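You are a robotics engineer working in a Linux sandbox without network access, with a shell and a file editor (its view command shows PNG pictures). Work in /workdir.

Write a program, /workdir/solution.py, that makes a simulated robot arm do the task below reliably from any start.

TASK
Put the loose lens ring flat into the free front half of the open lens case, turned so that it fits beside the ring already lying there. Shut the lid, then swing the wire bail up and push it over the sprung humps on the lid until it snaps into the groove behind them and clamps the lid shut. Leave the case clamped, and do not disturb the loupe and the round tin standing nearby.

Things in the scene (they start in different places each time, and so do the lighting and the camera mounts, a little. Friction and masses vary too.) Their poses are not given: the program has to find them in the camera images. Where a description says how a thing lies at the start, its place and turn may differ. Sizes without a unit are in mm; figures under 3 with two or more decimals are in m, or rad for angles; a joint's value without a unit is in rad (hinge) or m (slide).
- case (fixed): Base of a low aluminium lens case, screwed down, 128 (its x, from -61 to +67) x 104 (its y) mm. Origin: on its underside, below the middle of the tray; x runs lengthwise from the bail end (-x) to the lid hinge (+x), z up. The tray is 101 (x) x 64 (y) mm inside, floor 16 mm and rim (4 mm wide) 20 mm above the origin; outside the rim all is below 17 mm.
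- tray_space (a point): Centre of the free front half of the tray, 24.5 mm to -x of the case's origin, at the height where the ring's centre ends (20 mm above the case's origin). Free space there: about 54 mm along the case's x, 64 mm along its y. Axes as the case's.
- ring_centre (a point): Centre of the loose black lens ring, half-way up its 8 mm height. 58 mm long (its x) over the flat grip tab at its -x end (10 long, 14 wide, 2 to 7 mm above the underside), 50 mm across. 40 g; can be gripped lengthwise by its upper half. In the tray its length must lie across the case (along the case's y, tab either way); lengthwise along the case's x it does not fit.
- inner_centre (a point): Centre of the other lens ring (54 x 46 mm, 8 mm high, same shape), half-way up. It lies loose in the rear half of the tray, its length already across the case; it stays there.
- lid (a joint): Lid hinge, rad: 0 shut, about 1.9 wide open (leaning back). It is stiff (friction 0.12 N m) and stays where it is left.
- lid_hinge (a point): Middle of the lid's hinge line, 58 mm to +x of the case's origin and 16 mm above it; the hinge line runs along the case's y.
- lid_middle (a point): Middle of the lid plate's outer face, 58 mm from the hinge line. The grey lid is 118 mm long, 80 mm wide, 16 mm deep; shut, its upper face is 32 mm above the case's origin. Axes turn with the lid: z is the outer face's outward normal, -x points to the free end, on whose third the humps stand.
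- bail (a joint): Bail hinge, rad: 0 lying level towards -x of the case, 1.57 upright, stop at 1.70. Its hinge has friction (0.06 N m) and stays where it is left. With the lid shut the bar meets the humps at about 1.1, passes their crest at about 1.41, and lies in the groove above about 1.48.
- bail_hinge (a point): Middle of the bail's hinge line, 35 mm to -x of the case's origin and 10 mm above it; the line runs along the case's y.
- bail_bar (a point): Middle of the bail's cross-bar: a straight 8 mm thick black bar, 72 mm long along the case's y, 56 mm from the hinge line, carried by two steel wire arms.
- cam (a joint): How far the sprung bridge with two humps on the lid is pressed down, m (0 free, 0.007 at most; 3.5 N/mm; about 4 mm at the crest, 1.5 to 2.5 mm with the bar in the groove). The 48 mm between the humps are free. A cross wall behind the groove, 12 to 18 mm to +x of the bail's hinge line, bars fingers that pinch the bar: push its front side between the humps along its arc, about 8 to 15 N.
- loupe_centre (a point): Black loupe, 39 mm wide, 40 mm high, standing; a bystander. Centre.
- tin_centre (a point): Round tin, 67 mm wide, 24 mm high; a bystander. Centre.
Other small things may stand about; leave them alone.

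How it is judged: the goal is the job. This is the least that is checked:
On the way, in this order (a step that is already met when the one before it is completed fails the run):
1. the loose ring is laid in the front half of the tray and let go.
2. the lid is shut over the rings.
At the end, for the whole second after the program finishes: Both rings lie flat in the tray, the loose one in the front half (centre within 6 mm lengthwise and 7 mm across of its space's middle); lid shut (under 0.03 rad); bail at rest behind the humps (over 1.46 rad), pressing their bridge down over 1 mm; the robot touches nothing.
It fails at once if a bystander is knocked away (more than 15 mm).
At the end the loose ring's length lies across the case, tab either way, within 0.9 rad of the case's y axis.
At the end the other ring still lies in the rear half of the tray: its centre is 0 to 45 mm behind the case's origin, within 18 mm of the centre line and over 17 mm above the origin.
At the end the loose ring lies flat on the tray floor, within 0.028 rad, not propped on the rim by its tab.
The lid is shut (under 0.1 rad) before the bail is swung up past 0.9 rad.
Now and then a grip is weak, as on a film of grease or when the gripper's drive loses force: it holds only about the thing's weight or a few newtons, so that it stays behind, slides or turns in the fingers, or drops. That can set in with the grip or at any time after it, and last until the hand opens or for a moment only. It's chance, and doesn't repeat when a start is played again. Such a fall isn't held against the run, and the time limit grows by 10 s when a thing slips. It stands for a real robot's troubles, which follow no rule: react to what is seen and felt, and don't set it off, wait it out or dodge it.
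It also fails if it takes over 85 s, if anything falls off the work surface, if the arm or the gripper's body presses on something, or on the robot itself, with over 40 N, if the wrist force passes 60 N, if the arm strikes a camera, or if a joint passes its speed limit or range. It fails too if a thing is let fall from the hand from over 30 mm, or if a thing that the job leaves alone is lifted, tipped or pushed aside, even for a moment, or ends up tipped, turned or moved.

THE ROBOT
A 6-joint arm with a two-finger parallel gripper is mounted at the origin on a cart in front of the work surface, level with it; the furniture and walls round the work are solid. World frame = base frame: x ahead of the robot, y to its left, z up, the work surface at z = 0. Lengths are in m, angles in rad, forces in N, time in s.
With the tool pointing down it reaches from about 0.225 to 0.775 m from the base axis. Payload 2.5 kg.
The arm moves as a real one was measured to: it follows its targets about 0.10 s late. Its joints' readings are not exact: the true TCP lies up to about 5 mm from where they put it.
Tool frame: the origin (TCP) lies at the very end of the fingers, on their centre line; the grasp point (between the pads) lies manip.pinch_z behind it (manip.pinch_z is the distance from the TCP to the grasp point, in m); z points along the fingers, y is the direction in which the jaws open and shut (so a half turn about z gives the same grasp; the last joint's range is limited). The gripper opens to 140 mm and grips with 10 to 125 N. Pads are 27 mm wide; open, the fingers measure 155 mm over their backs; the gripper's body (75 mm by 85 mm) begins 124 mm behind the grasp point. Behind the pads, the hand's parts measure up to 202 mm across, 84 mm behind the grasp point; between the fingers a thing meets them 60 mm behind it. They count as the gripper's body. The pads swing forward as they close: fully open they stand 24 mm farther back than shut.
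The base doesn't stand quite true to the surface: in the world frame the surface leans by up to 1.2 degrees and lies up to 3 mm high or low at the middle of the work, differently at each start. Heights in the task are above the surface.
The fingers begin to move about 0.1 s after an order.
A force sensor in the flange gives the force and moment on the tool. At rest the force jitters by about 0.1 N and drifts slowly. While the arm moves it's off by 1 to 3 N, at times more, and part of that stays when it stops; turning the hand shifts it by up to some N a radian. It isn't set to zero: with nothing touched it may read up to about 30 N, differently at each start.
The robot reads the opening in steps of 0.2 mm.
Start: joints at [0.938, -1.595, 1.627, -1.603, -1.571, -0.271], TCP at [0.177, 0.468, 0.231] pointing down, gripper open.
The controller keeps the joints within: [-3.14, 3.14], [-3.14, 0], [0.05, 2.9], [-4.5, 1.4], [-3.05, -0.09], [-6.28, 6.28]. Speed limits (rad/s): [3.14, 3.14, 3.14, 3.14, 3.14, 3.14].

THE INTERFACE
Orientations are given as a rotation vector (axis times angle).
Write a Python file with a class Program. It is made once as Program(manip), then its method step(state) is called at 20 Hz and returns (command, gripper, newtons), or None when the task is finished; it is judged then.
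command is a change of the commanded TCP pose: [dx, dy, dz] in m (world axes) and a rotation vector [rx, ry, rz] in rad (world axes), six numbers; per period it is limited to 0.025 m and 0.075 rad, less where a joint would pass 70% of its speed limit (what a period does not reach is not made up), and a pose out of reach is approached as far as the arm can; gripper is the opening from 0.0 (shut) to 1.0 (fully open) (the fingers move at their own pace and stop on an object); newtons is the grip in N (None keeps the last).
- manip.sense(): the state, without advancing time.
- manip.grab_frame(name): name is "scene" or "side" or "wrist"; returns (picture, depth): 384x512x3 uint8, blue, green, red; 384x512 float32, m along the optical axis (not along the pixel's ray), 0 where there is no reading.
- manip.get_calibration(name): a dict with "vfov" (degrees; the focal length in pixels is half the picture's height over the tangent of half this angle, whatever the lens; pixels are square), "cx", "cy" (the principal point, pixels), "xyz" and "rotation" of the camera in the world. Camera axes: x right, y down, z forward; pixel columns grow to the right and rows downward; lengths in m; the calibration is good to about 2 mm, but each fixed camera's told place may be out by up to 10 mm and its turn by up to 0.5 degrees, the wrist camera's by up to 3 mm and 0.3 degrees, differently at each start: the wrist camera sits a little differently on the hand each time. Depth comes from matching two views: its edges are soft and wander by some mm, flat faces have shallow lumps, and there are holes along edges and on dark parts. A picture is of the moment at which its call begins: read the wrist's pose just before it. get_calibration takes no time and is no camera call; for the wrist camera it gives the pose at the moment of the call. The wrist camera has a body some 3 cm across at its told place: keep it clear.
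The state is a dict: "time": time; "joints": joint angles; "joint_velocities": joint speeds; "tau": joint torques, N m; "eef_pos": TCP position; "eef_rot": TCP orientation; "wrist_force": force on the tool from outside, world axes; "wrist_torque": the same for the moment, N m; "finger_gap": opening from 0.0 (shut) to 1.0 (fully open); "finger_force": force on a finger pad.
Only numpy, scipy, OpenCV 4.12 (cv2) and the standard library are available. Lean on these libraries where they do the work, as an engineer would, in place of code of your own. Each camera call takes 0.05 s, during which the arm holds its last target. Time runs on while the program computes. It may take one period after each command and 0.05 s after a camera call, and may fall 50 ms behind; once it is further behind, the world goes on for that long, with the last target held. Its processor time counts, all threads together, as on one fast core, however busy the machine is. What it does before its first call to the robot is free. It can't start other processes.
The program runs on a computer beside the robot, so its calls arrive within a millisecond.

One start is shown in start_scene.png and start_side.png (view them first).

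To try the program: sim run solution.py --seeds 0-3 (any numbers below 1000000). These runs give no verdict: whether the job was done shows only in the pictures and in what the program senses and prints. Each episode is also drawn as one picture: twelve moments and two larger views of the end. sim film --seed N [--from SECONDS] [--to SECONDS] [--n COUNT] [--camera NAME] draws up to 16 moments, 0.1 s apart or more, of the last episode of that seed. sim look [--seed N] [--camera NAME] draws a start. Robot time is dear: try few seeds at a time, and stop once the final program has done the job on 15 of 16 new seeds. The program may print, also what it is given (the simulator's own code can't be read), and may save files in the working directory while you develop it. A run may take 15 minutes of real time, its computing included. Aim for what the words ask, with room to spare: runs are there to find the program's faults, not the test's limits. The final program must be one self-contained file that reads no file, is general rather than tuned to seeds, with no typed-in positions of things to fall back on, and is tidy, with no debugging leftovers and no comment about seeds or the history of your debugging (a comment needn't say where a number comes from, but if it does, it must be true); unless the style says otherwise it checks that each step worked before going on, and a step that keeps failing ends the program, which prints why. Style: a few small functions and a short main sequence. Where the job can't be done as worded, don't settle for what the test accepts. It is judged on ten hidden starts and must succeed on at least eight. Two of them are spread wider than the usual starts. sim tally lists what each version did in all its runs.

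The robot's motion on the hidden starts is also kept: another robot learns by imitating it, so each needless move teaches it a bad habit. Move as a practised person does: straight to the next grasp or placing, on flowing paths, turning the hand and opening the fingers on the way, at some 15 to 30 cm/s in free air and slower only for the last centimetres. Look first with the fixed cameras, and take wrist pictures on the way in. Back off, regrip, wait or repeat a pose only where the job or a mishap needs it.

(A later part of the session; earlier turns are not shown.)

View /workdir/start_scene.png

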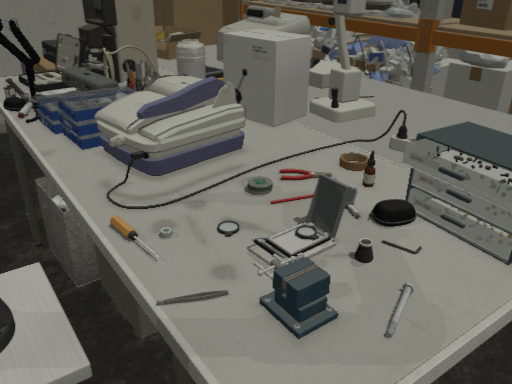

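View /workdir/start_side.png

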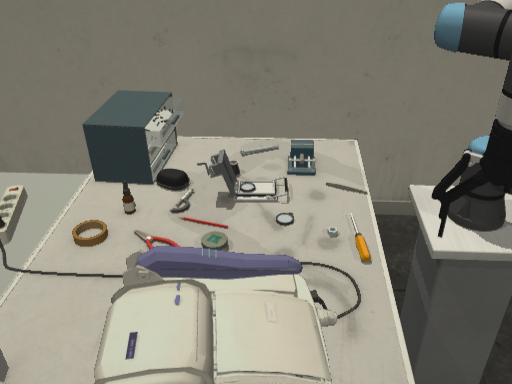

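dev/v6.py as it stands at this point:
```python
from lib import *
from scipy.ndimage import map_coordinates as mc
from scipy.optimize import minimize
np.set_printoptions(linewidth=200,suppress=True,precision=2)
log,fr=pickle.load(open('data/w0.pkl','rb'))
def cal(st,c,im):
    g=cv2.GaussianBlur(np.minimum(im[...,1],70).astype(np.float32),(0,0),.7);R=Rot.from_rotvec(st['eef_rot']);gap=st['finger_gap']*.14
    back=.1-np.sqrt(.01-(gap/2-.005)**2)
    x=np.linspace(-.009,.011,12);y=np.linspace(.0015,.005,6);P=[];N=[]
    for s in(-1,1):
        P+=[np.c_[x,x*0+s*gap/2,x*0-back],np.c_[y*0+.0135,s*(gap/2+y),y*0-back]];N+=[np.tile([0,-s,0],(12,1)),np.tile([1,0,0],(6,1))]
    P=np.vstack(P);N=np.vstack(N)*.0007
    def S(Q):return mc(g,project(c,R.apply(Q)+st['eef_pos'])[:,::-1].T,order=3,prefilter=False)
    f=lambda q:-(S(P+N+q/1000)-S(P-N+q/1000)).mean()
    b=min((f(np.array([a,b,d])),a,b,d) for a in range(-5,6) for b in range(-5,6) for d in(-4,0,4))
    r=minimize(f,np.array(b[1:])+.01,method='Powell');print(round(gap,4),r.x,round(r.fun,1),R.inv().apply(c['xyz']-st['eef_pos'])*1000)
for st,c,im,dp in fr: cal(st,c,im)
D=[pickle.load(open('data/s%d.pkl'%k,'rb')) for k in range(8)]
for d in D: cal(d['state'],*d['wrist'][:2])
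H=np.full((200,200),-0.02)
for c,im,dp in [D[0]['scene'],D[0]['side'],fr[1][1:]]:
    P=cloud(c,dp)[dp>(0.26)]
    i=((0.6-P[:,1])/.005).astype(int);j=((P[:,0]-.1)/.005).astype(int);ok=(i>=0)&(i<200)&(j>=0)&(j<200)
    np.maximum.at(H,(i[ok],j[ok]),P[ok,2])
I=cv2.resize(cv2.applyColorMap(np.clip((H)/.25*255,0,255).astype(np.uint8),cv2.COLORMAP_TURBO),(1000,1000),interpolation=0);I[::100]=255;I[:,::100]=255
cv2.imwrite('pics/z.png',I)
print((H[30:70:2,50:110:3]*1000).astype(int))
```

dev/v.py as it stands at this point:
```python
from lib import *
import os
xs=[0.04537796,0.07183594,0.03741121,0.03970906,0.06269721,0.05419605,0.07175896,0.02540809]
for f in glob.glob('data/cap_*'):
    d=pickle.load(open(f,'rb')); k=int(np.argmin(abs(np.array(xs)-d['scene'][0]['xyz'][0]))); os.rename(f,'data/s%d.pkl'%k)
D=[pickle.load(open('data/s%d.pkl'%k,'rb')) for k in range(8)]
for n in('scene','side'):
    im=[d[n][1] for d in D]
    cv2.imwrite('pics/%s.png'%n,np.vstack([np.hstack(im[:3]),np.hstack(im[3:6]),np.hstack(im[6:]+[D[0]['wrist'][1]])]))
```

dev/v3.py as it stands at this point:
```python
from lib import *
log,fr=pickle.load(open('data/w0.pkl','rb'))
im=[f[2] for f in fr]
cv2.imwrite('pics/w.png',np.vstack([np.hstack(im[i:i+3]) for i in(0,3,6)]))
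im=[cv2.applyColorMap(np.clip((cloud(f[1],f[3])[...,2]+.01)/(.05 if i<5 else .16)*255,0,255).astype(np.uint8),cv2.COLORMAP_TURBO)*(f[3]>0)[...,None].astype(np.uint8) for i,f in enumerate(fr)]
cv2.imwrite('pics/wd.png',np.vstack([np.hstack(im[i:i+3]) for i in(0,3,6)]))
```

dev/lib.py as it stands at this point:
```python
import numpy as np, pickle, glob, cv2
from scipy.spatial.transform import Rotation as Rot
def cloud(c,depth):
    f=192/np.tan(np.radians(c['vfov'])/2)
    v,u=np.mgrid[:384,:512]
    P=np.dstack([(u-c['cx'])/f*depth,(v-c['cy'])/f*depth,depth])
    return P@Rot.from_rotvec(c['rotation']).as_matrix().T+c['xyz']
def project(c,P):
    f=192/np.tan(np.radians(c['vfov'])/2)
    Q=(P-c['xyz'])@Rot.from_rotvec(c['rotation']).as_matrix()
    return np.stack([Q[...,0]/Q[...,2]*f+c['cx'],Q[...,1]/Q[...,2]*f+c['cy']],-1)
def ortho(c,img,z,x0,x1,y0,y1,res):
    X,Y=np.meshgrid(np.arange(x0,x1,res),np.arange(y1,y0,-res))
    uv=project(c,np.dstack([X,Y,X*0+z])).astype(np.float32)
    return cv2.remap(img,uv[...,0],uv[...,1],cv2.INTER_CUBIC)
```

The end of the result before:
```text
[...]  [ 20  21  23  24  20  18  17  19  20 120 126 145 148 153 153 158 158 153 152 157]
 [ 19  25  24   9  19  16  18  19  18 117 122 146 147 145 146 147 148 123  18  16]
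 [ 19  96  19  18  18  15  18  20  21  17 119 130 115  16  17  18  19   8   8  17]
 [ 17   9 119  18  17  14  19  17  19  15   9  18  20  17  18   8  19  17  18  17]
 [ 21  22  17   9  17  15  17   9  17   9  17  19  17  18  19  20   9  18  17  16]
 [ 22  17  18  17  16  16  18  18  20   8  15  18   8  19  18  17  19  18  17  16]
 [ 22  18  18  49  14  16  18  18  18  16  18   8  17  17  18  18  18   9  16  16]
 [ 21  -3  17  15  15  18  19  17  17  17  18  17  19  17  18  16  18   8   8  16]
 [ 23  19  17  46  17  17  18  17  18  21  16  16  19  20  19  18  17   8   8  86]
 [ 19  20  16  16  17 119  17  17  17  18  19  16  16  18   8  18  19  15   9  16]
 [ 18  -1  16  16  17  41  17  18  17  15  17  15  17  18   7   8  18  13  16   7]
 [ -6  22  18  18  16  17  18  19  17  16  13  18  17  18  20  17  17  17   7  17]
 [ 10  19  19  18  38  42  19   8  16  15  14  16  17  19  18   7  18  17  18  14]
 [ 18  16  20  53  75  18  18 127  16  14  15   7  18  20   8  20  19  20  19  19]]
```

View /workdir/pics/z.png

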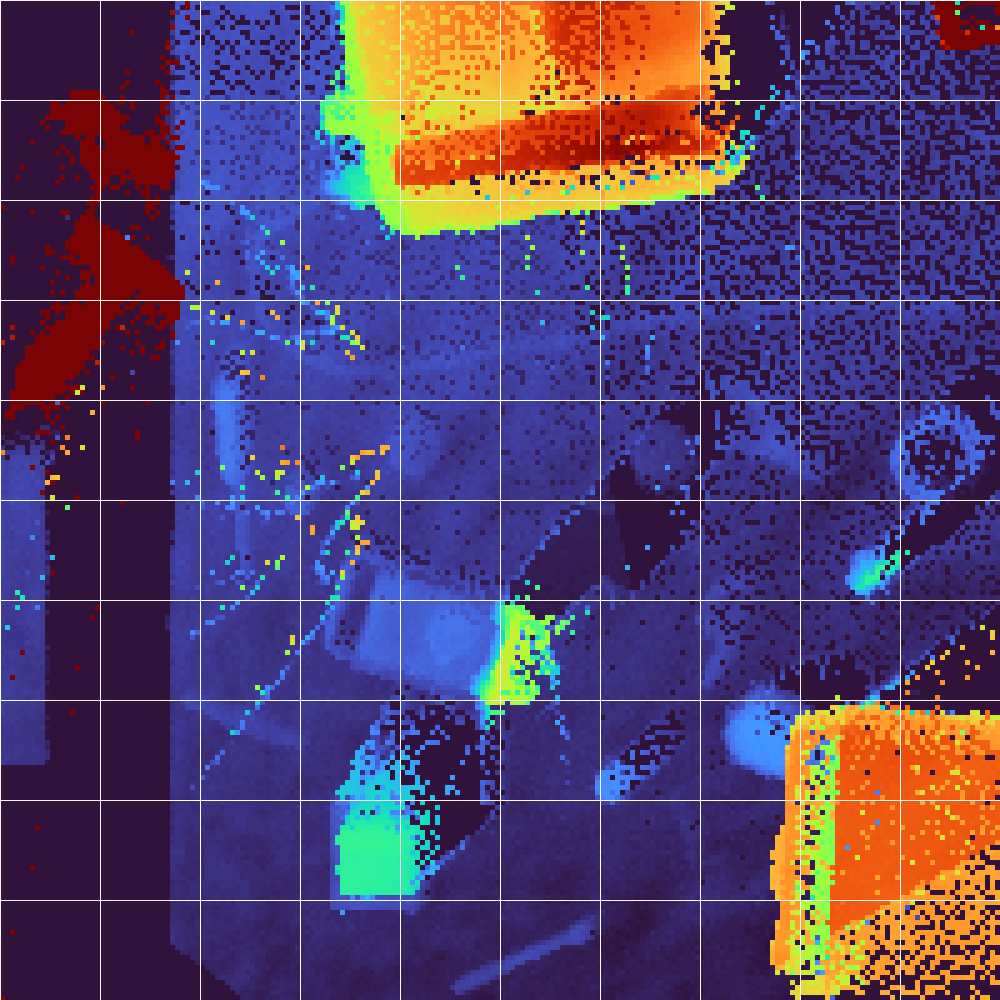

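```bash
cd /workdir; sed -i 's/np.minimum(im\[...,1\],70)/im[...,1]/; /^H=np.full/,$d' dev/v6.py; cat >> dev/v6.py <<'E'
out=[]
for i in(2,3,6,5):
    st,c,im,dp=fr[i];R=Rot.from_rotvec(st['eef_rot']);P=R.inv().apply(cloud(c,dp)[dp>0]-st['eef_pos'])
    I=np.zeros((700,900,3),np.uint8)
    for p in P[P[:,2]<.01]:
        v=int(660+p[2]*4000);u=int(400+p[1]*4000);u2=int(780+p[0]*4000)
        if 0<=v<700:
            if 0<=u<900:I[v,u]=(0,255,0)
            if 0<=u2<900:I[v,u2]=(0,0,255)
    I[20::40]=70;I[:,::40]=70;out.append(I)
cv2.imwrite('pics/z.png',np.vstack([np.hstack(out[:2]),np.hstack(out[2:])]))
E
python3 dev/v6.py
```

View /workdir/pics/z.png

```text
0.1399 [-1.53  0.28 -2.88] -76.2 [  68.8     5.46 -224.44]
0.084 [-1.46  0.18 -3.96] -51.8 [  68.8     5.46 -224.44]
0.077 [-1.43  0.2  -4.17] -51.3 [  68.8     5.46 -224.44]
0.0587 [-1.15  0.23 -5.21] -75.5 [  68.8     5.46 -224.44]
0.0587 [-1.27  0.18 -5.15] -66.9 [  68.8     5.46 -224.44]
0.0 [-3.59 -2.35  4.08] -17.8 [  68.8     5.46 -224.44]
0.028 [-0.04  0.28 -9.09] -41.0 [  68.8     5.46 -224.45]
0.0 [ 16.14   1.51 -72.55] -13.9 [  68.8     5.46 -224.44]
0.1399 [-1.63  0.16 -2.9 ] -69.6 [  68.8     5.46 -224.44]
0.1399 [-1.53  0.28 -2.88] -76.3 [  68.8     5.46 -224.44]
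0.1399 [-1.07 -2.47 -2.43] -66.3 [  68.8     5.47 -224.44]
0.1399 [-2.23  0.26 -1.62] -77.6 [  68.8     5.47 -224.45]
0.1399 [ 0.18 -0.45 -3.3 ] -64.1 [  68.8     5.47 -224.44]
0.1399 [ 0.87 -0.43  0.31] -63.7 [  68.8     5.47 -224.44]
0.1399 [ 2.15  0.42 -1.15] -74.4 [  68.8     5.47 -224.45]
0.1399 [-0.18  0.46 -4.33] -76.8 [  68.8     5.46 -224.44]
0.1399 [-0.12 -1.11 -2.78] -53.3 [  68.8     5.47 -224.45]
```

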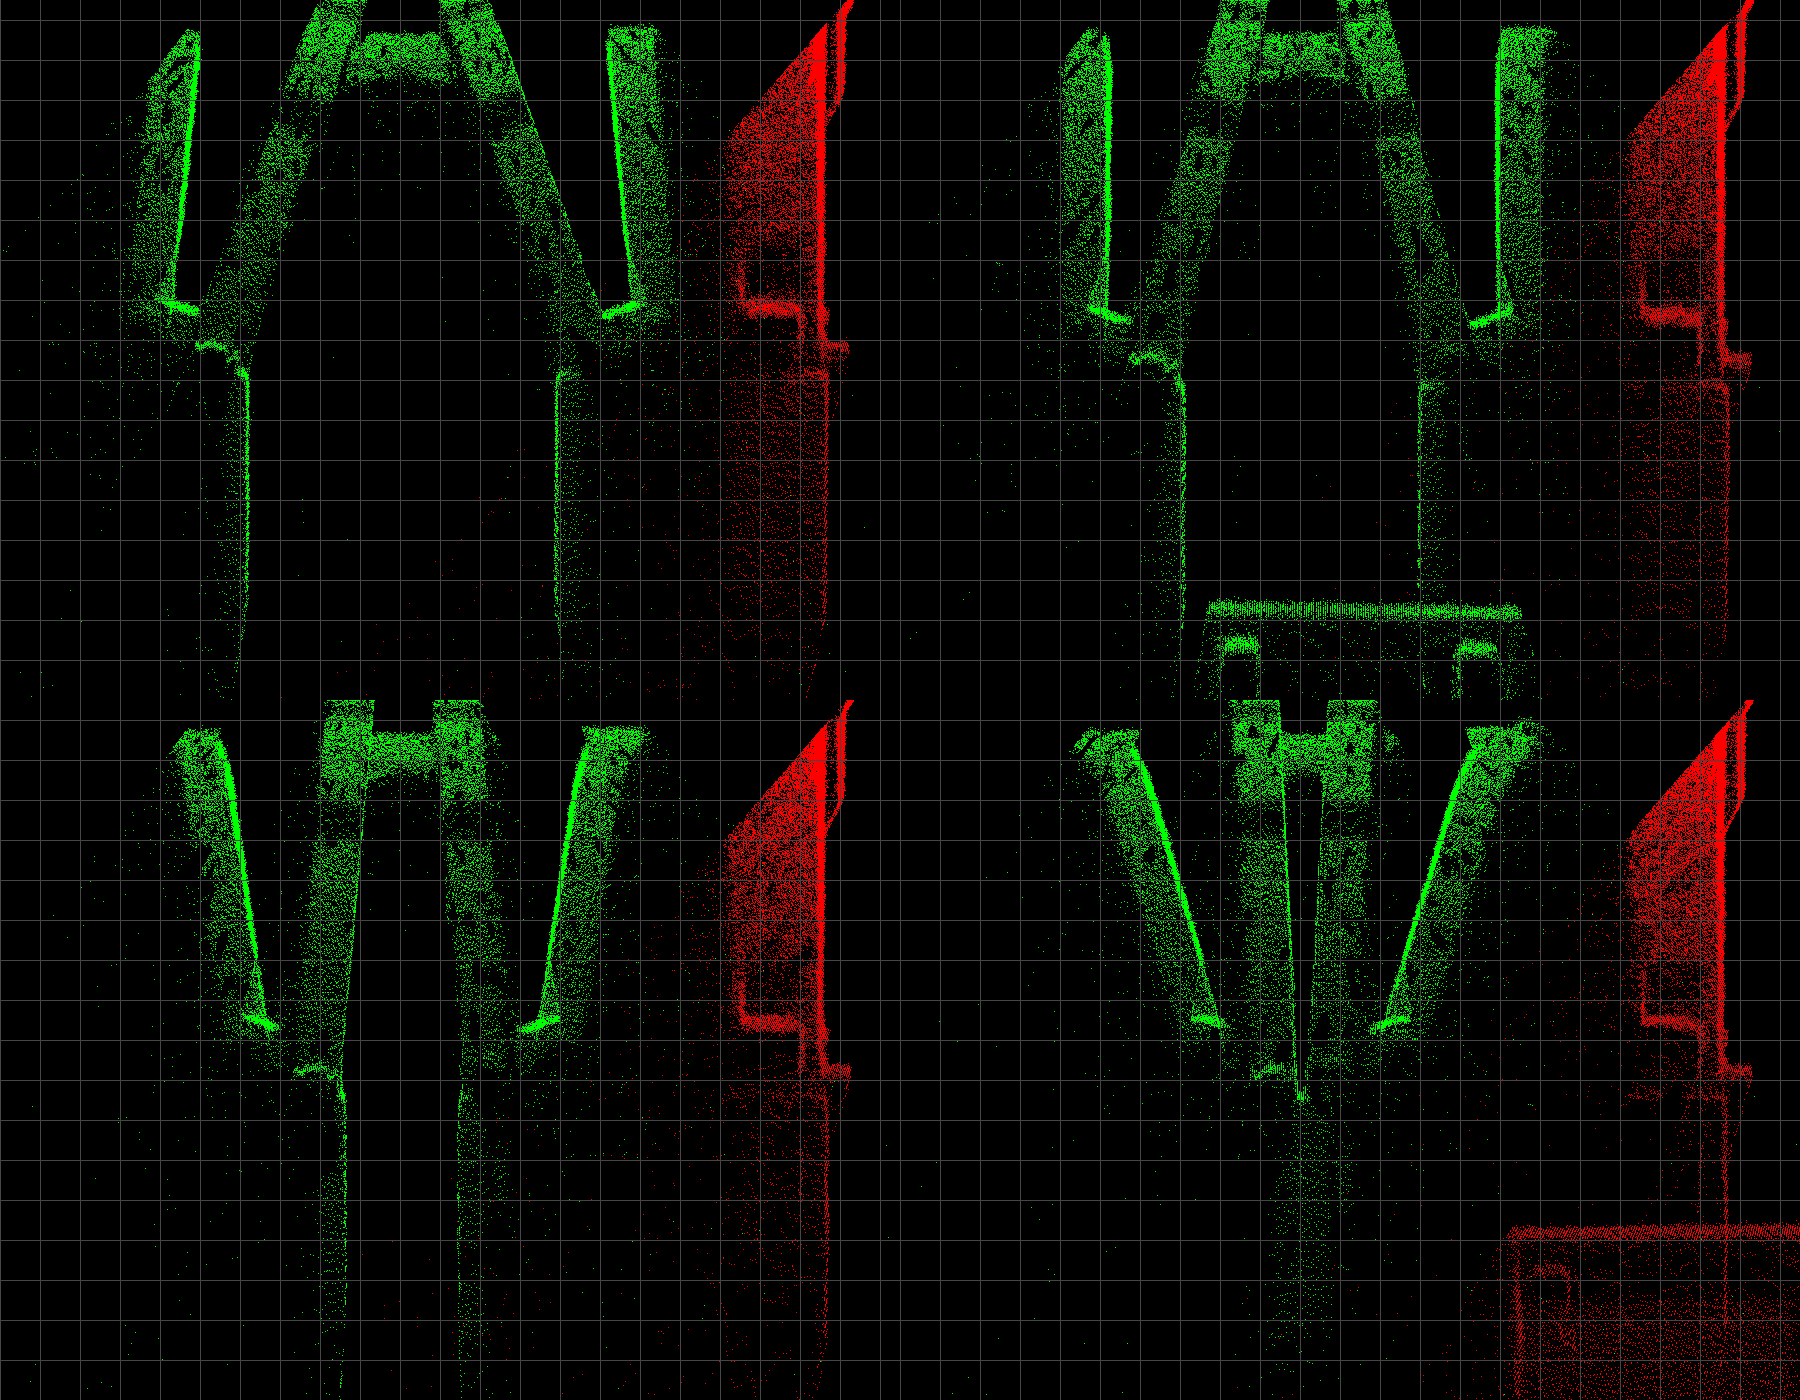

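```bash
cd /workdir; cat > solution.py <<'E'
"""Lay the loose lens ring in the case, shut the lid and clamp it with the bail.

The fixed cameras give rough places and the wrist camera exact ones. Motions are
generators that yield one command per control period. Units: m, rad, N.
"""
import cv2
import numpy as np
from scipy.spatial.transform import RigidTransform as Pose, Rotation

cv2.setNumThreads(1)

# Motion
DT = 0.05
FAST, MEDIUM, SLOW = 0.27, 0.10, 0.03
ACCELERATION, BRAKING = 1.2, 0.7
TURN_LEVER = 0.2                # path length that one radian of turning counts for
TOUCH, BUMP, PUSH = 6.0, 20.0, 35.0     # changes of wrist force that stop a move
TRIES = 4

# Hand
FULL_GAP, PAD_WIDTH, FINGER_THICKNESS = 0.140, 0.027, 0.0075
GRIP_FORCE = 30.0

# Rings, in a frame on the underside of the round part with the tab towards -x
RING_LENGTH, RING_RADIUS, INNER_RADIUS, RING_WALL = 0.058, 0.025, 0.023, 0.004
RING_MIDDLE = RING_RADIUS - RING_LENGTH / 2     # x half-way along the length
LENS_HEIGHT, TAB_HEIGHT, GRIP_HEIGHT = 0.0063, 0.007, 0.0035
RING_OPEN, RING_SHUT = 0.072, 0.044

# Case, in its own frame
TRAY_X, TRAY_Y, FLOOR, RIM, RIM_WIDTH = 0.0505, 0.032, 0.016, 0.020, 0.004
SPACE_X = -0.0245
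LID_HINGE, LID_LENGTH, LID_DEPTH = np.array([0.058, 0, 0.016]), 0.118, 0.016
BAIL_HINGE, BAIL_LENGTH, BAR_RADIUS = np.array([-0.035, 0, 0.010]), 0.056, 0.004
BAIL_PUSHABLE, BAIL_RAISED, BAIL_CLAMPED, BAIL_HOME = 0.85, 1.0, 1.48, 1.56


class Failure(Exception):
    """A step could not be done; the message says why."""


# ---------------------------------------------------------------- geometry

def frame(origin, normal, heading):
    """Pose with z along `normal` and x as near to `heading` as that allows."""
    turn, _ = Rotation.align_vectors([normal, heading], [[0, 0, 1], [1, 0, 0]], weights=[np.inf, 1])
    return Pose.from_components(origin, turn)


def hand_at(base, point, yaw=0.0):
    """Tool pose pointing down at `point` of `base`; at yaw 0 the jaws open along its y."""
    return base * Pose.from_components(point, Rotation.from_euler("xz", [np.pi, yaw]))


def raised(pose, height):
    return Pose.from_translation([0, 0, height]) * pose


def yaw_of(pose):
    x, y, _ = pose.rotation.apply([1, 0, 0])
    return np.arctan2(y, x)


def swung(hinge, angle, along, out=0.0):
    """Point of the lid or the bail, `along` from its hinge and `out` off that line."""
    c, s = np.cos(angle), np.sin(angle)
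    return hinge + along * np.array([-c, 0, s]) + out * np.array([s, 0, c])


def polar(points, hinge):
    """Distance and angle of case-frame points about a hinge."""
    x, _, z = (points - hinge).T
    return np.hypot(x, z), np.arctan2(z, -x)


def tip_setback(gap):
    """How far the fingertips stand behind the TCP at this opening."""
    return 0.1 - np.sqrt(0.1 ** 2 - (gap / 2 - 0.005) ** 2)


def fit_plane(points, tolerances):
    """(a, b, c) of z = a x + b y + c, dropping outliers at each tolerance in turn."""
    rows = np.c_[points[:, :2], np.ones(len(points))]
    keep = np.ones(len(points), bool)
    for tolerance in (*tolerances, np.inf):
        plane = np.linalg.lstsq(rows[keep], points[keep, 2], rcond=None)[0]
        keep = abs(rows @ plane - points[:, 2]) < tolerance
    return plane


def normal_of(plane):
    normal = np.array([-plane[0], -plane[1], 1.0])
    return normal / np.linalg.norm(normal)


def outline(half_x, half_y, z, count):
    """Points along the four sides of a level rectangle."""
    t, one = np.linspace(-0.9, 0.9, count), np.ones(count)
    return np.c_[half_x * np.r_[t, t, one, -one], half_y * np.r_[one, -one, t, t], np.full(4 * count, z)]


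def grid_search(score, start, step, reach, levels):
    """Maximise a vectorised score on ever finer grids; returns the best point and its score."""
    best, step = np.array(start, float), np.array(step, float)
    for _ in range(levels):
        offsets = np.stack(np.meshgrid(*[np.arange(-n, n + 1) for n in reach]), -1).reshape(-1, len(best))
        candidates = best + offsets * step
        scores = score(candidates)
        best, step, reach = candidates[np.argmax(scores)], step / 2.5, [2] * len(best)
    return best, scores.max()


# -------------------------------------------------------------- perception

def tool_pose(state):
    return Pose.from_components(state["eef_pos"], Rotation.from_rotvec(state["eef_rot"]))


class View:
    """One picture: grey levels, world points, and their heights above the work surface."""

    def __init__(self, manip, name, mount_error=(0, 0, 0)):
        state, told = manip.sense(), manip.get_calibration(name)
        picture, depth = manip.grab_frame(name)
        self.tool, self.gap = tool_pose(state), state["finger_gap"] * FULL_GAP
        self.eye = told["xyz"] - self.tool.rotation.apply(mount_error)
        rows, columns = depth.shape
        focal = rows / 2 / np.tan(np.radians(told["vfov"]) / 2)
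        lens = np.array([[focal, 0, told["cx"]], [0, focal, told["cy"]], [0, 0, 1]])
        self.to_pixel = lens @ Rotation.from_rotvec(told["rotation"]).as_matrix().T
        self.to_ray = np.linalg.inv(self.to_pixel)
        self.grey = cv2.cvtColor(picture, cv2.COLOR_BGR2GRAY).astype(np.float32)

        v, u = np.indices(depth.shape, np.float32)
        depth = np.where(depth > 0, depth, np.nan).astype(np.float32)
        self.cloud = cv2.transform(cv2.merge([u * depth, v * depth, depth]), np.c_[self.to_ray, self.eye])
        sparse = self.cloud[::5, ::5].reshape(-1, 3)
        near = (abs(sparse[:, 2]) < 0.04) & (np.hypot(sparse[:, 0], sparse[:, 1]) < 0.85)
        self.table = fit_plane(sparse[near], (0.012, 0.008, 0.005, 0.003, 0.002))
        self.height = cv2.transform(self.cloud, np.array([[*-self.table[:2], 1, -self.table[2]]]))

    def sample(self, image, points):
        """Values of `image` where an (n, m, 3) array of world points shows; NaN outside it."""
        seen = cv2.transform(points.astype(np.float32), np.c_[self.to_pixel, -self.to_pixel @ self.eye])
        u, v, w = cv2.split(seen)
        return cv2.remap(image, u / w, v / w, cv2.INTER_LINEAR, borderValue=np.nan)

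    def above_table(self, x, y, z):
        return np.stack([x, y, self.table[0] * x + self.table[1] * y + self.table[2] + z], -1)

    def on_table(self, x, y, yaw):
        return frame(self.above_table(x, y, 0), normal_of(self.table), [np.cos(yaw), np.sin(yaw), 0])

    def points_in(self, base):
        """The points that are not on the hand, in the frame `base`."""
        points = self.cloud.reshape(-1, 3)[self.height.ravel() > 0.008]
        x, _, z = self.tool.inv().apply(points).T
        return base.inv().apply(points[(z > 0.002) | (abs(x) > 0.045)])


def survey_grid(cell):
    """Cell centres over the arm's reach in front of it."""
    return np.meshgrid(np.arange(0.25, 0.80, cell), np.arange(-0.40, 0.40, cell))


def survey_case(views):
    """Rough (x, y, yaw) of the case: a low plateau on bare table with a tall lid at one end."""
    cell = 0.005
    gx, gy = survey_grid(cell)
    x, y, h = np.vstack([np.dstack([v.cloud[..., :2], v.height])[np.isfinite(v.height)] for v in views]).T
    near = (x > gx.min()) & (x < gx.max()) & (y > gy.min()) & (y < gy.max())
    cells = np.rint((y[near] - gy.min()) / cell) * gx.shape[1] + np.rint((x[near] - gx.min()) / cell)

    def density(low, high):
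        counts = np.bincount(cells.astype(int), (h[near] > low) & (h[near] < high), gx.size)
        return cv2.GaussianBlur(counts.reshape(gx.shape).astype(np.float32), (0, 0), 0.8)

    total = density(-1, 1) + 0.1
    bare, low, tall = (density(*band) / total for band in ((-1, 0.007), (0.010, 0.028), (0.035, 0.15)))
    kx, ky = np.meshgrid(*[np.arange(-24, 25) * cell] * 2)
    best = (0.0, None)
    for yaw in np.arange(-np.pi, np.pi, np.pi / 24):
        u, v = kx * np.cos(yaw) + ky * np.sin(yaw), abs(ky * np.cos(yaw) - kx * np.sin(yaw))
        parts = ((low, (abs(u) < 0.055) & (v < 0.04)),
                 (tall, (abs(u - 0.085) < 0.02) & (v < 0.04)),
                 (bare, (abs(u) < 0.10) & (abs(v - 0.068) < 0.012)))
        score = np.prod([cv2.filter2D(share, -1, part / part.sum()) for share, part in parts], 0)
        peak = score.argmax()
        if score.flat[peak] > best[0]:
            best = (score.flat[peak], (gx.flat[peak], gy.flat[peak], yaw))
    if best[0] < 0.1:
        raise Failure("the fixed cameras do not show the open case")
    return best[1]


def survey_ring(views, case):
    """Rough (x, y) of the loose ring: the most complete dark circle of its size off the case."""
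    cell = 0.002
    gx, gy = survey_grid(cell)
    best = (0.0, None)
    for view in views:
        points = view.above_table(gx, gy, TAB_HEIGHT)
        light = np.log(np.nan_to_num(view.sample(view.grey, points)) + 10)

        def around(radius, angle):
            shift = np.array([[1, 0, -radius * np.cos(angle) / cell], [0, 1, -radius * np.sin(angle) / cell]])
            return cv2.warpAffine(light, shift, light.shape[::-1], borderMode=cv2.BORDER_REPLICATE)

        contrast = [np.minimum(around(0.013, a), around(0.040, a)) - around(0.0235, a)
                    for a in np.arange(16) * np.pi / 8]
        score = np.clip(contrast, -0.3, 0.4).mean(0)
        score[(np.hypot(gx - case[0], gy - case[1]) < 0.07) | (view.sample(view.height, points) > 0.016)] = 0
        peak = score.argmax()
        if score.flat[peak] > best[0]:
            best = (score.flat[peak], (gx.flat[peak], gy.flat[peak]))
    if best[0] < 0.2:
        raise Failure("the fixed cameras do not show the loose ring")
    return best[1]


def find_mount_error(view):
    """Offset (tool axes) between where the open fingertips are seen and where they are."""
    blur = 0.0005       # the outline of a finger shows about this far inside it
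    along, across = np.linspace(-0.009, 0.011, 12), np.linspace(0.0015, 0.005, 6)
    edge, outward = [], []
    for side in (-1, 1):
        edge += [(x, side * (view.gap / 2 + blur), 0) for x in along]
        edge += [(PAD_WIDTH / 2, side * (view.gap / 2 + y), 0) for y in across]
        outward += [(0, -side, 0)] * len(along) + [(1, 0, 0)] * len(across)
    edge, outward = np.array(edge) - [0, 0, tip_setback(view.gap)], 0.0007 * np.array(outward)
    grey = cv2.GaussianBlur(view.grey, (0, 0), 0.7)

    def contrast(errors):
        shifts = view.tool.rotation.apply(errors)[:, None]
        outside, inside = (view.sample(grey, view.tool.apply(edge + d) + shifts) for d in (outward, -outward))
        return (outside - inside).mean(1)

    return grid_search(contrast, (0, 0, 0), (0.0007, 0.0007, 0.0015), (7, 7, 3), 4)[0]


def find_case(view, guess, slack):
    """Pose of the open case, from its heights and its rim's edge, within `slack` of `guess`."""
    rim_x, rim_y = TRAY_X + RIM_WIDTH / 2, TRAY_Y + RIM_WIDTH / 2
    flange, table = outline(rim_x, 0.046, 0.010, 12)[:24], outline(0.070, 0.060, 0, 12)
    shape = np.vstack([outline(rim_x + d, rim_y + d, z, 12) for d, z in ((-0.0045, FLOOR), (0, RIM), (0.004, FLOOR))]
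                      + [flange, table[:24], table[36:]])
    bright, dark = (outline(rim_x + d, rim_y + d, RIM, 30) for d in (0.0010, 0.0032))
    heights = np.where(view.height < 0.03, view.height, np.nan)
    light = np.where(view.height > 0.0225, np.nan, np.log(view.grey + 10))

    def placed(model, poses):
        x, y, yaw = poses.astype(np.float32).T[..., None]
        u, v, z = model.astype(np.float32).T
        return view.above_table(x + u * np.cos(yaw) - v * np.sin(yaw), y + u * np.sin(yaw) + v * np.cos(yaw), z)

    def shape_fit(poses):
        misfit = abs(view.sample(heights, placed(shape, poses)) - shape[:, 2])
        return np.nan_to_num(1 - np.minimum(misfit / 0.002, 2)).mean(1)

    def edge_fit(poses):
        step = view.sample(light, placed(bright, poses)) - view.sample(light, placed(dark, poses))
        return shape_fit(poses) + np.nan_to_num(step).mean(1)

    n = round(slack / 0.004)
    start = (*guess.translation[:2], yaw_of(guess))
    rough, _ = grid_search(shape_fit, start, (0.004, 0.004, 0.08), (n, n, n // 2), 2)
    exact, score = grid_search(edge_fit, rough, (0.0007, 0.0007, 0.012), (3, 3, 3), 3)
    if score < 0.4:
        raise Failure("the wrist camera does not show the tray")
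    return view.on_table(*exact)


def find_lens(view, radius):
    """(centre of the underside, normal) of the ring of this radius, or None.

    Its lens shows as a light disc closed in by the dark wall.
    """
    brightest = cv2.dilate(cv2.morphologyEx(view.grey, cv2.MORPH_OPEN, np.ones((5, 5))), np.ones((9, 9)))
    light = (view.grey > 0.62 * brightest).astype(np.uint8)
    for contour in cv2.findContours(light, cv2.RETR_LIST, cv2.CHAIN_APPROX_NONE)[0]:
        area = cv2.contourArea(contour, oriented=True)
        if not 300 < -area < 5000 or -area < 0.9 * cv2.contourArea(cv2.convexHull(contour)):
            continue
        disc = cv2.erode(cv2.drawContours(np.zeros_like(light), [contour], 0, 1, -1), np.ones((7, 7)))
        points = view.cloud[(disc > 0) & np.isfinite(view.height)].astype(float)
        if len(points) < 80:
            continue
        normal, middle = normal_of(fit_plane(points, (0.003, 0.002))), points.mean(0)
        rays = np.c_[contour[:, 0], np.ones(len(contour))] @ view.to_ray.T
        edge = view.eye + rays * ((middle - view.eye) @ normal / (rays @ normal))[:, None]
        plane = frame(middle, normal, [1, 0, 0])
        flat = plane.inv().apply(edge)[:, :2]
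        centre = np.linalg.lstsq(np.c_[2 * flat, np.ones(len(flat))], (flat ** 2).sum(1), rcond=None)[0][:2]
        radii = np.linalg.norm(flat - centre, axis=1)
        half_pixel = np.sqrt(np.pi / -area) * radii.mean() / 2
        if radii.std() < 0.0008 and abs(radii.mean() + half_pixel + RING_WALL - radius) < 0.001:
            return plane.apply([*centre, -LENS_HEIGHT]), normal
    return None


def find_ring(view):
    """Pose of the loose ring, turned by where its dark, raised tab is; None if not in sight."""
    lens = find_lens(view, RING_RADIUS)
    if lens is None:
        return None
    ring = frame(*lens, [1, 0, 0])
    angle, radius = np.meshgrid(np.radians(np.arange(360)), np.linspace(0.0275, 0.0315, 5))
    spots = np.dstack([radius * np.cos(angle), radius * np.sin(angle), np.full(angle.shape, TAB_HEIGHT)])
    spots = ring.apply(spots.reshape(-1, 3)).reshape(spots.shape)
    level = view.sample((view.cloud @ lens[1] - lens[0] @ lens[1]).astype(np.float32), spots)
    flush = np.nan_to_num(1 - np.minimum(abs(level - TAB_HEIGHT) / 0.005, 1), nan=0.7)
    grey = np.nan_to_num(view.sample(view.grey, spots), nan=255)
    likeness = (flush * (1.2 - grey / grey.max())).mean(0)
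    window = np.r_[np.full(14, -0.5), np.ones(27), np.full(14, -0.5)]
    tab = angle[0, correlate1d(likeness, window, mode="wrap").argmax()]
    return ring * Pose.from_rotation(Rotation.from_euler("z", tab + np.pi))


def find_lid_angle(view, case):
    points = view.points_in(case)
    radius, angle = polar(points, LID_HINGE)
    on_lid = (abs(points[:, 1]) < 0.03) & (points[:, 2] > 0.028) & (radius > 0.03) & (radius < 0.07)
    if on_lid.sum() < 50:
        raise Failure("the wrist camera does not show the lid")
    return np.median(angle[on_lid] - np.arcsin(LID_DEPTH / radius[on_lid]))


def find_bail_angle(view, case):
    """From the part of the bar that passes between the humps."""
    points = view.points_in(case) - [0, 0, 0.8 * BAR_RADIUS]
    radius, angle = polar(points, BAIL_HINGE)
    on_bar = (abs(points[:, 1]) < 0.022) & (abs(radius - BAIL_LENGTH) < 0.005) & (angle > -0.1) & (angle < 1.72)
    if on_bar.sum() < 30:
        raise Failure("the wrist camera does not show the bail")
    return np.median(angle[on_bar])


def is_seated(ring, case):
    """Whether the ring lies flat on the floor of the tray's front half, its length across."""
    local = case.inv() * ring
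    x, y, z = local.translation
    axes = local.rotation.as_matrix()
    return (abs(x - SPACE_X) < 0.006 and abs(y) < 0.008 and z < FLOOR + 0.001
            and np.hypot(*axes[:2, 2]) < 0.022 and abs(axes[0, 0]) < np.sin(0.7))


# ------------------------------------------------------------------ motion

class Arm:
    """Smooth, force-guarded motion of the hand, and its camera."""

    def __init__(self, manip):
        self.manip = manip
        self.state = manip.sense()
        self.target = tool_pose(self.state)
        self.velocity = np.zeros(6)
        self.opening = FULL_GAP
        self.mount_error = np.zeros(3)

    @property
    def gap(self):
        return self.state["finger_gap"] * FULL_GAP

    @property
    def force(self):
        """In tool axes, in which the sensor's offset stays put."""
        return Rotation.from_rotvec(self.state["eef_rot"]).inv().apply(self.state["wrist_force"])

    def look(self):
        return View(self.manip, "wrist", self.mount_error)

    def error_to(self, goal):
        turn = (goal.rotation * self.target.rotation.inv()).as_rotvec()
        return np.r_[goal.translation - self.target.translation, TURN_LEVER * turn]

    def command(self, step):
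        shift, turn = step[:3], step[3:] / TURN_LEVER
        self.target = Pose.from_components(self.target.translation + shift,
                                           Rotation.from_rotvec(turn) * self.target.rotation)
        return np.r_[shift, turn], self.opening / FULL_GAP, GRIP_FORCE

    def wait(self, periods):
        self.velocity = np.zeros(6)
        for _ in range(periods):
            yield self.command(self.velocity)

    def move(self, *path, speed=FAST, blend=0.02, stop=False, limit=None, holding=None):
        """Follow `path`, cutting its corners by `blend`; with `stop`, come to rest at its end.

        Returns False if it is cut short: by a contact of `limit` newtons, or because the
        opening is no longer `holding`. A contact where none is expected is a Failure.
        """
        unloaded = self.force
        for goal in path:
            halt = stop and goal is path[-1]
            settling = 3
            while True:
                error = self.error_to(goal)
                distance = np.linalg.norm(error)
                if np.linalg.norm(self.force - unloaded) > (limit or BUMP):
                    yield self.command(self.error_to(tool_pose(self.state)))
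                    yield from self.wait(2)
                    if limit is None:
                        raise Failure("the hand bumped into something")
                    return False
                if holding and abs(self.gap - holding) > 0.0025:
                    return False
                if halt and distance < 1e-4:
                    if not settling:
                        break
                    settling -= 1
                    yield from self.wait(1)
                    continue
                if not halt and distance < blend:
                    break
                pace = min(speed, np.sqrt(2 * BRAKING * distance), distance / DT)
                change = error / distance * pace - self.velocity
                self.velocity += change * ACCELERATION * DT / max(np.linalg.norm(change), ACCELERATION * DT)
                yield self.command(self.velocity * DT)
        return True

    def fingers(self, opening):
        """Open or shut the fingers and wait until they stand still."""
        self.opening = opening
        yield from self.wait(3)
        for _ in range(20):
            before = self.gap
            yield from self.wait(1)
            if abs(self.gap - before) < 0.0003:
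                break


# --------------------------------------------------------------------- job

def ring_grasp(ring, case):
    """The lengthwise grasp that leaves the least turning on the way to the tray."""
    point = [RING_MIDDLE, 0, GRIP_HEIGHT - tip_setback(RING_LENGTH)]
    grasps = [hand_at(ring, point, yaw) for yaw in (-np.pi / 2, np.pi / 2)]
    return max(grasps, key=lambda grasp: np.cos(yaw_of(grasp) - yaw_of(case)))


def seek_ring(arm, case):
    """Rise and look for the ring, from higher and further back if it is not in sight."""
    x, y, _ = case.inv().apply(arm.target.translation)
    arm.opening = RING_OPEN
    yield from arm.move(raised(arm.target, 0.025), blend=0.01)
    for back, height in ((0, 0.075), (0.05, 0.14), (0.11, 0.18)):
        yield from arm.move(hand_at(case, [x - back, y, height]), stop=back > 0)
        view = arm.look()
        ring = find_ring(view)
        if ring is not None:
            return ring, view
    raise Failure("the loose ring is nowhere to be seen")


def approach_ring(arm):
    """Survey the bench and set off for the ring; returns its pose and the case's rough one."""
    views = [View(arm.manip, name) for name in ("scene", "side")]
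    case_spot = survey_case(views)
    ring_spot = survey_ring(views, case_spot)
    over_ring = hand_at(Pose.identity(), [*ring_spot, 0.13], case_spot[2])
    for distance in (0.17, 0.10, 0.03):
        yield from arm.move(over_ring, blend=distance)
        view = arm.look()
        arm.mount_error = arm.mount_error + find_mount_error(view)
        ring = find_ring(view)
        if ring is not None:
            return ring, view.on_table(*case_spot)
    raise Failure("the wrist camera does not show the loose ring")


def pick_ring(arm, ring, case):
    """Grip the ring lengthwise, after a closer look on the way down."""
    arm.opening = RING_OPEN
    yield from arm.move(raised(ring_grasp(ring, case), 0.045), blend=0.015)
    closer = find_ring(arm.look())
    grasp = ring_grasp(ring if closer is None else closer, arm.target)
    yield from arm.move(raised(grasp, 0.012), blend=0.006)
    yield from arm.move(grasp, speed=0.05, stop=True, limit=TOUCH)
    yield from arm.fingers(RING_SHUT)


def ring_placement(view, case):
    """Tool pose that sets the ring, as it is seen in the hand, in the middle of the free space."""
    held, other = find_lens(view, RING_RADIUS), find_lens(view, INNER_RADIUS)
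    if held is None:
        return None
    side = np.sign(view.tool.inv().apply(held[0])[1])
    ring = frame(*held, view.tool.rotation.apply([0, side, 0]))
    x = SPACE_X if other is None else (case.inv().apply(other[0])[0] - INNER_RADIUS - TRAY_X) / 2
    seat = frame([x, side * RING_MIDDLE, FLOOR + 0.0007], [0, 0, 1], [0, -side, 0])
    return case * seat * ring.inv() * view.tool


def place_ring(arm, case):
    """Carry the ring to the tray and let it go; returns the case's measured pose.

    A ring that has shifted in the fingers is put back where it came from.
    """
    pickup = arm.target
    clear = raised(pickup, max(0.04 - case.inv().apply(pickup.translation)[2], 0.025))
    held = yield from arm.move(clear, hand_at(case, [SPACE_X, 0, 0.045]), blend=0.025, holding=RING_LENGTH)
    if held:
        case = find_case(arm.look(), case, slack=0.032)
        held = yield from arm.move(hand_at(case, [SPACE_X, 0, 0.030]), stop=True, holding=RING_LENGTH)
    if held:
        view = arm.look()
        case = find_case(view, case, slack=0.004)
        seat = ring_placement(view, case)
        held = seat is not None
    if held:
        yield from arm.move(raised(seat, 0.006), speed=MEDIUM, blend=0.002)
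        yield from arm.move(seat, speed=SLOW, stop=True, limit=TOUCH)
    else:
        yield from arm.fingers(RING_SHUT)
        if arm.gap > RING_SHUT + 0.003:
            yield from arm.move(clear, raised(pickup, 0.012), blend=0.01)
            yield from arm.move(pickup, speed=SLOW, stop=True, limit=TOUCH)
    yield from arm.fingers(RING_OPEN)
    return case


def load_ring(arm, ring, case):
    """Returns the case's measured pose and the picture that shows the ring seated."""
    for _ in range(TRIES):
        yield from pick_ring(arm, ring, case)
        case = yield from place_ring(arm, case)
        ring, view = yield from seek_ring(arm, case)
        if is_seated(ring, case):
            return case, view
        print("The ring is not seated in the tray.")
    raise Failure("the ring could not be laid flat in the tray")


def lengthwise(case, point):
    """Tool pose with the jaws along the case, as the lid and the bail are worked."""
    return hand_at(case, point, np.pi / 2)


def shut_lid(arm, case, view):
    """Reach over the lid and push it down with shut fingers; returns a picture of it shut."""
    def pushing(angle):
        return lengthwise(case, swung(LID_HINGE, angle, LID_LENGTH - 0.012, LID_DEPTH) + [FINGER_THICKNESS, 0, 0])

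    angle = find_lid_angle(view, case)
    for _ in range(TRIES):
        arm.opening = 0.0
        x, _, z = swung(LID_HINGE, angle, LID_LENGTH, LID_DEPTH)
        over = LID_HINGE[2] + LID_LENGTH + 0.02
        yield from arm.move(hand_at(case, [min(x, 0.02), 0, over], np.pi / 4), lengthwise(case, [x + 0.03, 0, over]))
        yield from arm.move(lengthwise(case, [x + 0.028, 0, z - 0.012]), blend=0.01)
        arc = [pushing(a) for a in np.arange(min(angle, 1.7), 0.03, -0.04)]
        yield from arm.move(*arc, speed=0.16, blend=0.014, limit=BUMP)
        yield from arm.move(pushing(-0.005), speed=SLOW, stop=True, limit=TOUCH)
        yield from arm.move(lengthwise(case, [-0.055, 0, 0.060]), blend=0.012)
        view = arm.look()
        angle = find_lid_angle(view, case)
        if angle < 0.05:
            return
        print(f"The lid still stands at {angle:.2f} rad.")
    raise Failure("the lid would not shut")


def raise_bail(arm, case, angle):
    """Pinch the bar and swing it up to the humps; returns whether it stayed in the fingers."""
    def pinching(angle):
        return lengthwise(case, swung(BAIL_HINGE, angle, BAIL_LENGTH) - [0, 0, 0.006])

    arm.opening = 0.022
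    yield from arm.move(raised(pinching(angle), 0.040), raised(pinching(angle), 0.012), blend=0.008)
    yield from arm.move(pinching(angle), speed=0.06, stop=True, limit=TOUCH)
    yield from arm.fingers(0.0)
    arc = [pinching(a) for a in np.linspace(angle, BAIL_RAISED, 25)]
    held = yield from arm.move(*arc, speed=MEDIUM, blend=0.005, stop=True, limit=BUMP, holding=2 * BAR_RADIUS)
    yield from arm.fingers(0.016)
    return held


def push_bail(arm, case):
    """Step in front of the raised bar and push it over the humps with shut fingers."""
    def pushing(angle):
        return lengthwise(case, swung(BAIL_HINGE, angle, BAIL_LENGTH) - [BAR_RADIUS + FINGER_THICKNESS, 0, 0.009])

    start = pushing(BAIL_PUSHABLE - 0.05)
    yield from arm.move(raised(arm.target, 0.02), blend=0.006)
    arm.opening = 0.0
    yield from arm.move(raised(start, 0.028), start, blend=0.006)
    arc = [pushing(a) for a in np.linspace(BAIL_RAISED, BAIL_HOME, 15)]
    yield from arm.move(*arc, speed=0.04, blend=0.004, stop=True, limit=PUSH)
    yield from arm.move(case * Pose.from_translation([-0.008, 0, 0.006]) * case.inv() * arm.target, blend=0.005)


def clamp_bail(arm, case, angle):
    for _ in range(TRIES):
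        if angle > BAIL_PUSHABLE or (yield from raise_bail(arm, case, angle)):
            yield from push_bail(arm, case)
        x = case.inv().apply(arm.target.translation)[0]
        yield from arm.move(lengthwise(case, [x, 0, 0.115]), stop=True)
        angle = find_bail_angle(arm.look(), case)
        if angle > BAIL_CLAMPED:
            return
        print(f"The bail still stands at {angle:.2f} rad.")
    raise Failure("the bail would not snap into its groove")


def job(arm):
    try:
        ring, case = yield from approach_ring(arm)
        case, view = yield from load_ring(arm, ring, case)
        bail_angle = find_bail_angle(view, case)
        yield from shut_lid(arm, case, view)
        yield from clamp_bail(arm, case, bail_angle)
        print("Done: ring in the tray, lid shut, bail clamped.")
    except Failure as failure:
        print(f"Stopped: {failure}.")


class Program:
    def __init__(self, manip):
        self.arm = Arm(manip)
        self.commands = job(self.arm)

    def step(self, state):
        self.arm.state = state
        return next(self.commands, None)
E
sed -i 's/^from scipy.spatial/from scipy.ndimage import correlate1d\nfrom scipy.spatial/' solution.py
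cat > dev/off.py <<'E'
import sys,time,pickle; sys.path.insert(0,'/workdir')
import numpy as np, re, types
np.set_printoptions(linewidth=200,suppress=True,precision=2)
src=open('/workdir/solution.py').read()
src=src.replace("    if best[0] <","    print('   best',round(best[0],3))\n    if best[0] <").replace("    if score < 0.4","    print('   casescore',round(score,2))\n    if score < 0.4").replace("        if radii.std()","        print('   lens',round(1000*(radii.mean()+half_pixel),2),round(radii.std()*1000,2),middle*1000)\n        if radii.std()")
S=types.ModuleType('S');exec(src,S.__dict__)
class M:
    def __init__(s,st,c,im,dp): s.a=st,c,im,dp
    def sense(s):return s.a[0]
    def get_calibration(s,n):return s.a[1]
    def grab_frame(s,n):return s.a[2:4]
def T(f,*a):
    t=time.process_time()
    try:r=f(*a)
    except S.Failure as e: r=None;print(e)
    print('   ',f.__name__,round((time.process_time()-t)*1000),'ms');return r
def show(p): return None if p is None else (p.translation*1000,round(S.yaw_of(p),3),p.rotation.as_matrix()[:2,2]*100)
E
cat > dev/t1.py <<'E'
from off import *
for k in range(8):
    d=pickle.load(open('data/s%d.pkl'%k,'rb'));V=[S.View(M(d['state'],*d[n]),n) for n in('scene','side')]
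    c=T(S.survey_case,V);print(k,np.array(c)*1000,np.array(T(S.survey_ring,V,c))*1000)
    for v in V: print('    one',T(S.survey_ring,[v],c))
    if k==0:c0=c
log,fr=pickle.load(open('data/w0.pkl','rb'))
e=T(S.find_mount_error,S.View(M(*fr[0]),'wrist'));print(e*1000)
for i in range(1,8):
    v=T(S.View,M(*fr[i]),'wrist',e);print('frame',i,S.find_mount_error(v)*1000);print(show(T(S.find_ring,v)))
    c=T(S.find_case,v,v.on_table(*c0),.032);print(show(c))
    if c: print(T(S.find_lid_angle,v,c),T(S.find_bail_angle,v,c))
E
OMP_NUM_THREADS=1 python3 dev/t1.py
```

```text
   best 0.548
    survey_case 482 ms
   best 0.4
    survey_ring 193 ms
0 [ 525.   -30.  -261.8] [512. 158.]
   best 0.375
    survey_ring 90 ms
    one (np.float64(0.5140000000000002), np.float64(0.14800000000000046))
   best 0.4
    survey_ring 88 ms
    one (np.float64(0.5120000000000002), np.float64(0.15800000000000047))
   best 0.544
    survey_case 423 ms
   best 0.4
    survey_ring 246 ms
1 [565.  -90.  261.8] [568.  72.]
   best 0.4
    survey_ring 117 ms
    one (np.float64(0.5680000000000003), np.float64(0.0720000000000004))
   best 0.397
    survey_ring 109 ms
    one (np.float64(0.5640000000000003), np.float64(0.0740000000000004))
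   best 0.545
    survey_case 506 ms
   best 0.4
    survey_ring 286 ms
2 [ 585.   -65.  -261.8] [644. 154.]
   best 0.381
    survey_ring 114 ms
    one (np.float64(0.6220000000000003), np.float64(0.14200000000000046))
   best 0.4
    survey_ring 111 ms
    one (np.float64(0.6440000000000003), np.float64(0.15400000000000047))
   best 0.435
    survey_case 487 ms
   best 0.4
    survey_ring 204 ms
3 [ 570.  -105.   130.9] [622. 102.]
   best 0.4
    survey_ring 97 ms
    one (np.float64(0.6220000000000003), np.float64(0.10200000000000042))
   best 0.4
    survey_ring 99 ms
    one (np.float64(0.6260000000000003), np.float64(0.10200000000000042))
   best 0.538
    survey_case 472 ms
   best 0.4
    survey_ring 203 ms
4 [ 555.   -95.  -261.8] [578. 144.]
   best 0.4
    survey_ring 98 ms
    one (np.float64(0.5780000000000003), np.float64(0.14400000000000046))
   best 0.4
    survey_ring 101 ms
    one (np.float64(0.5920000000000003), np.float64(0.14800000000000046))
   best 0.571
    survey_case 437 ms
   best 0.4
    survey_ring 186 ms
5 [600. -65.  -0.] [502. 146.]
   best 0.4
    survey_ring 96 ms
    one (np.float64(0.5020000000000002), np.float64(0.14600000000000046))
   best 0.4
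    survey_ring 97 ms
    one (np.float64(0.5060000000000002), np.float64(0.14800000000000046))
   best 0.608
    survey_case 459 ms
   best 0.4
    survey_ring 232 ms
6 [550.  50.  -0.] [558. 158.]
   best 0.4
    survey_ring 93 ms
    one (np.float64(0.5580000000000003), np.float64(0.15800000000000047))
   best 0.4
    survey_ring 95 ms
    one (np.float64(0.5620000000000003), np.float64(0.16400000000000048))
   best 0.589
    survey_case 451 ms
   best 0.4
    survey_ring 202 ms
7 [ 580.    10.  -130.9] [588. 140.]
   best 0.4
    survey_ring 95 ms
    one (np.float64(0.5880000000000003), np.float64(0.14000000000000046))
   best 0.4
    survey_ring 98 ms
    one (np.float64(0.5960000000000003), np.float64(0.14800000000000046))
    find_mount_error 11 ms
[-1.92  0.17 -1.64]
    View 10 ms
frame 1 [-0.2   0.    0.07]
   lens 130.3 39.38 [-449.08  611.72 -740.43]
   lens 28.62 8.17 [309.96  -4.51   0.55]
   lens 77.01 23.3 [-323.    983.61 -734.82]
   lens 18.71 0.36 [554.52 -25.57  21.78]
   lens 21.08 0.35 [514.42 160.66   8.68]
    find_ring 38 ms
(array([514.31, 160.76,   2.38]), np.float64(1.728), array([-0.72, -0.17]))
   casescore 0.92
    find_case 87 ms
(array([526.07, -25.69,  -0.33]), np.float64(-0.279), array([ 0.23, -1.65]))
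Traceback (most recent call last):
  File "/workdir/dev/t1.py", line 12, in <module>
    if c: print(T(S.find_lid_angle,v,c),T(S.find_bail_angle,v,c))
       ^
  File "scipy/spatial/transform/_rigid_transform.pyx", line 1360, in scipy.spatial.transform._rigid_transform.RigidTransform.__len__
TypeError: Single transform has no len().
```

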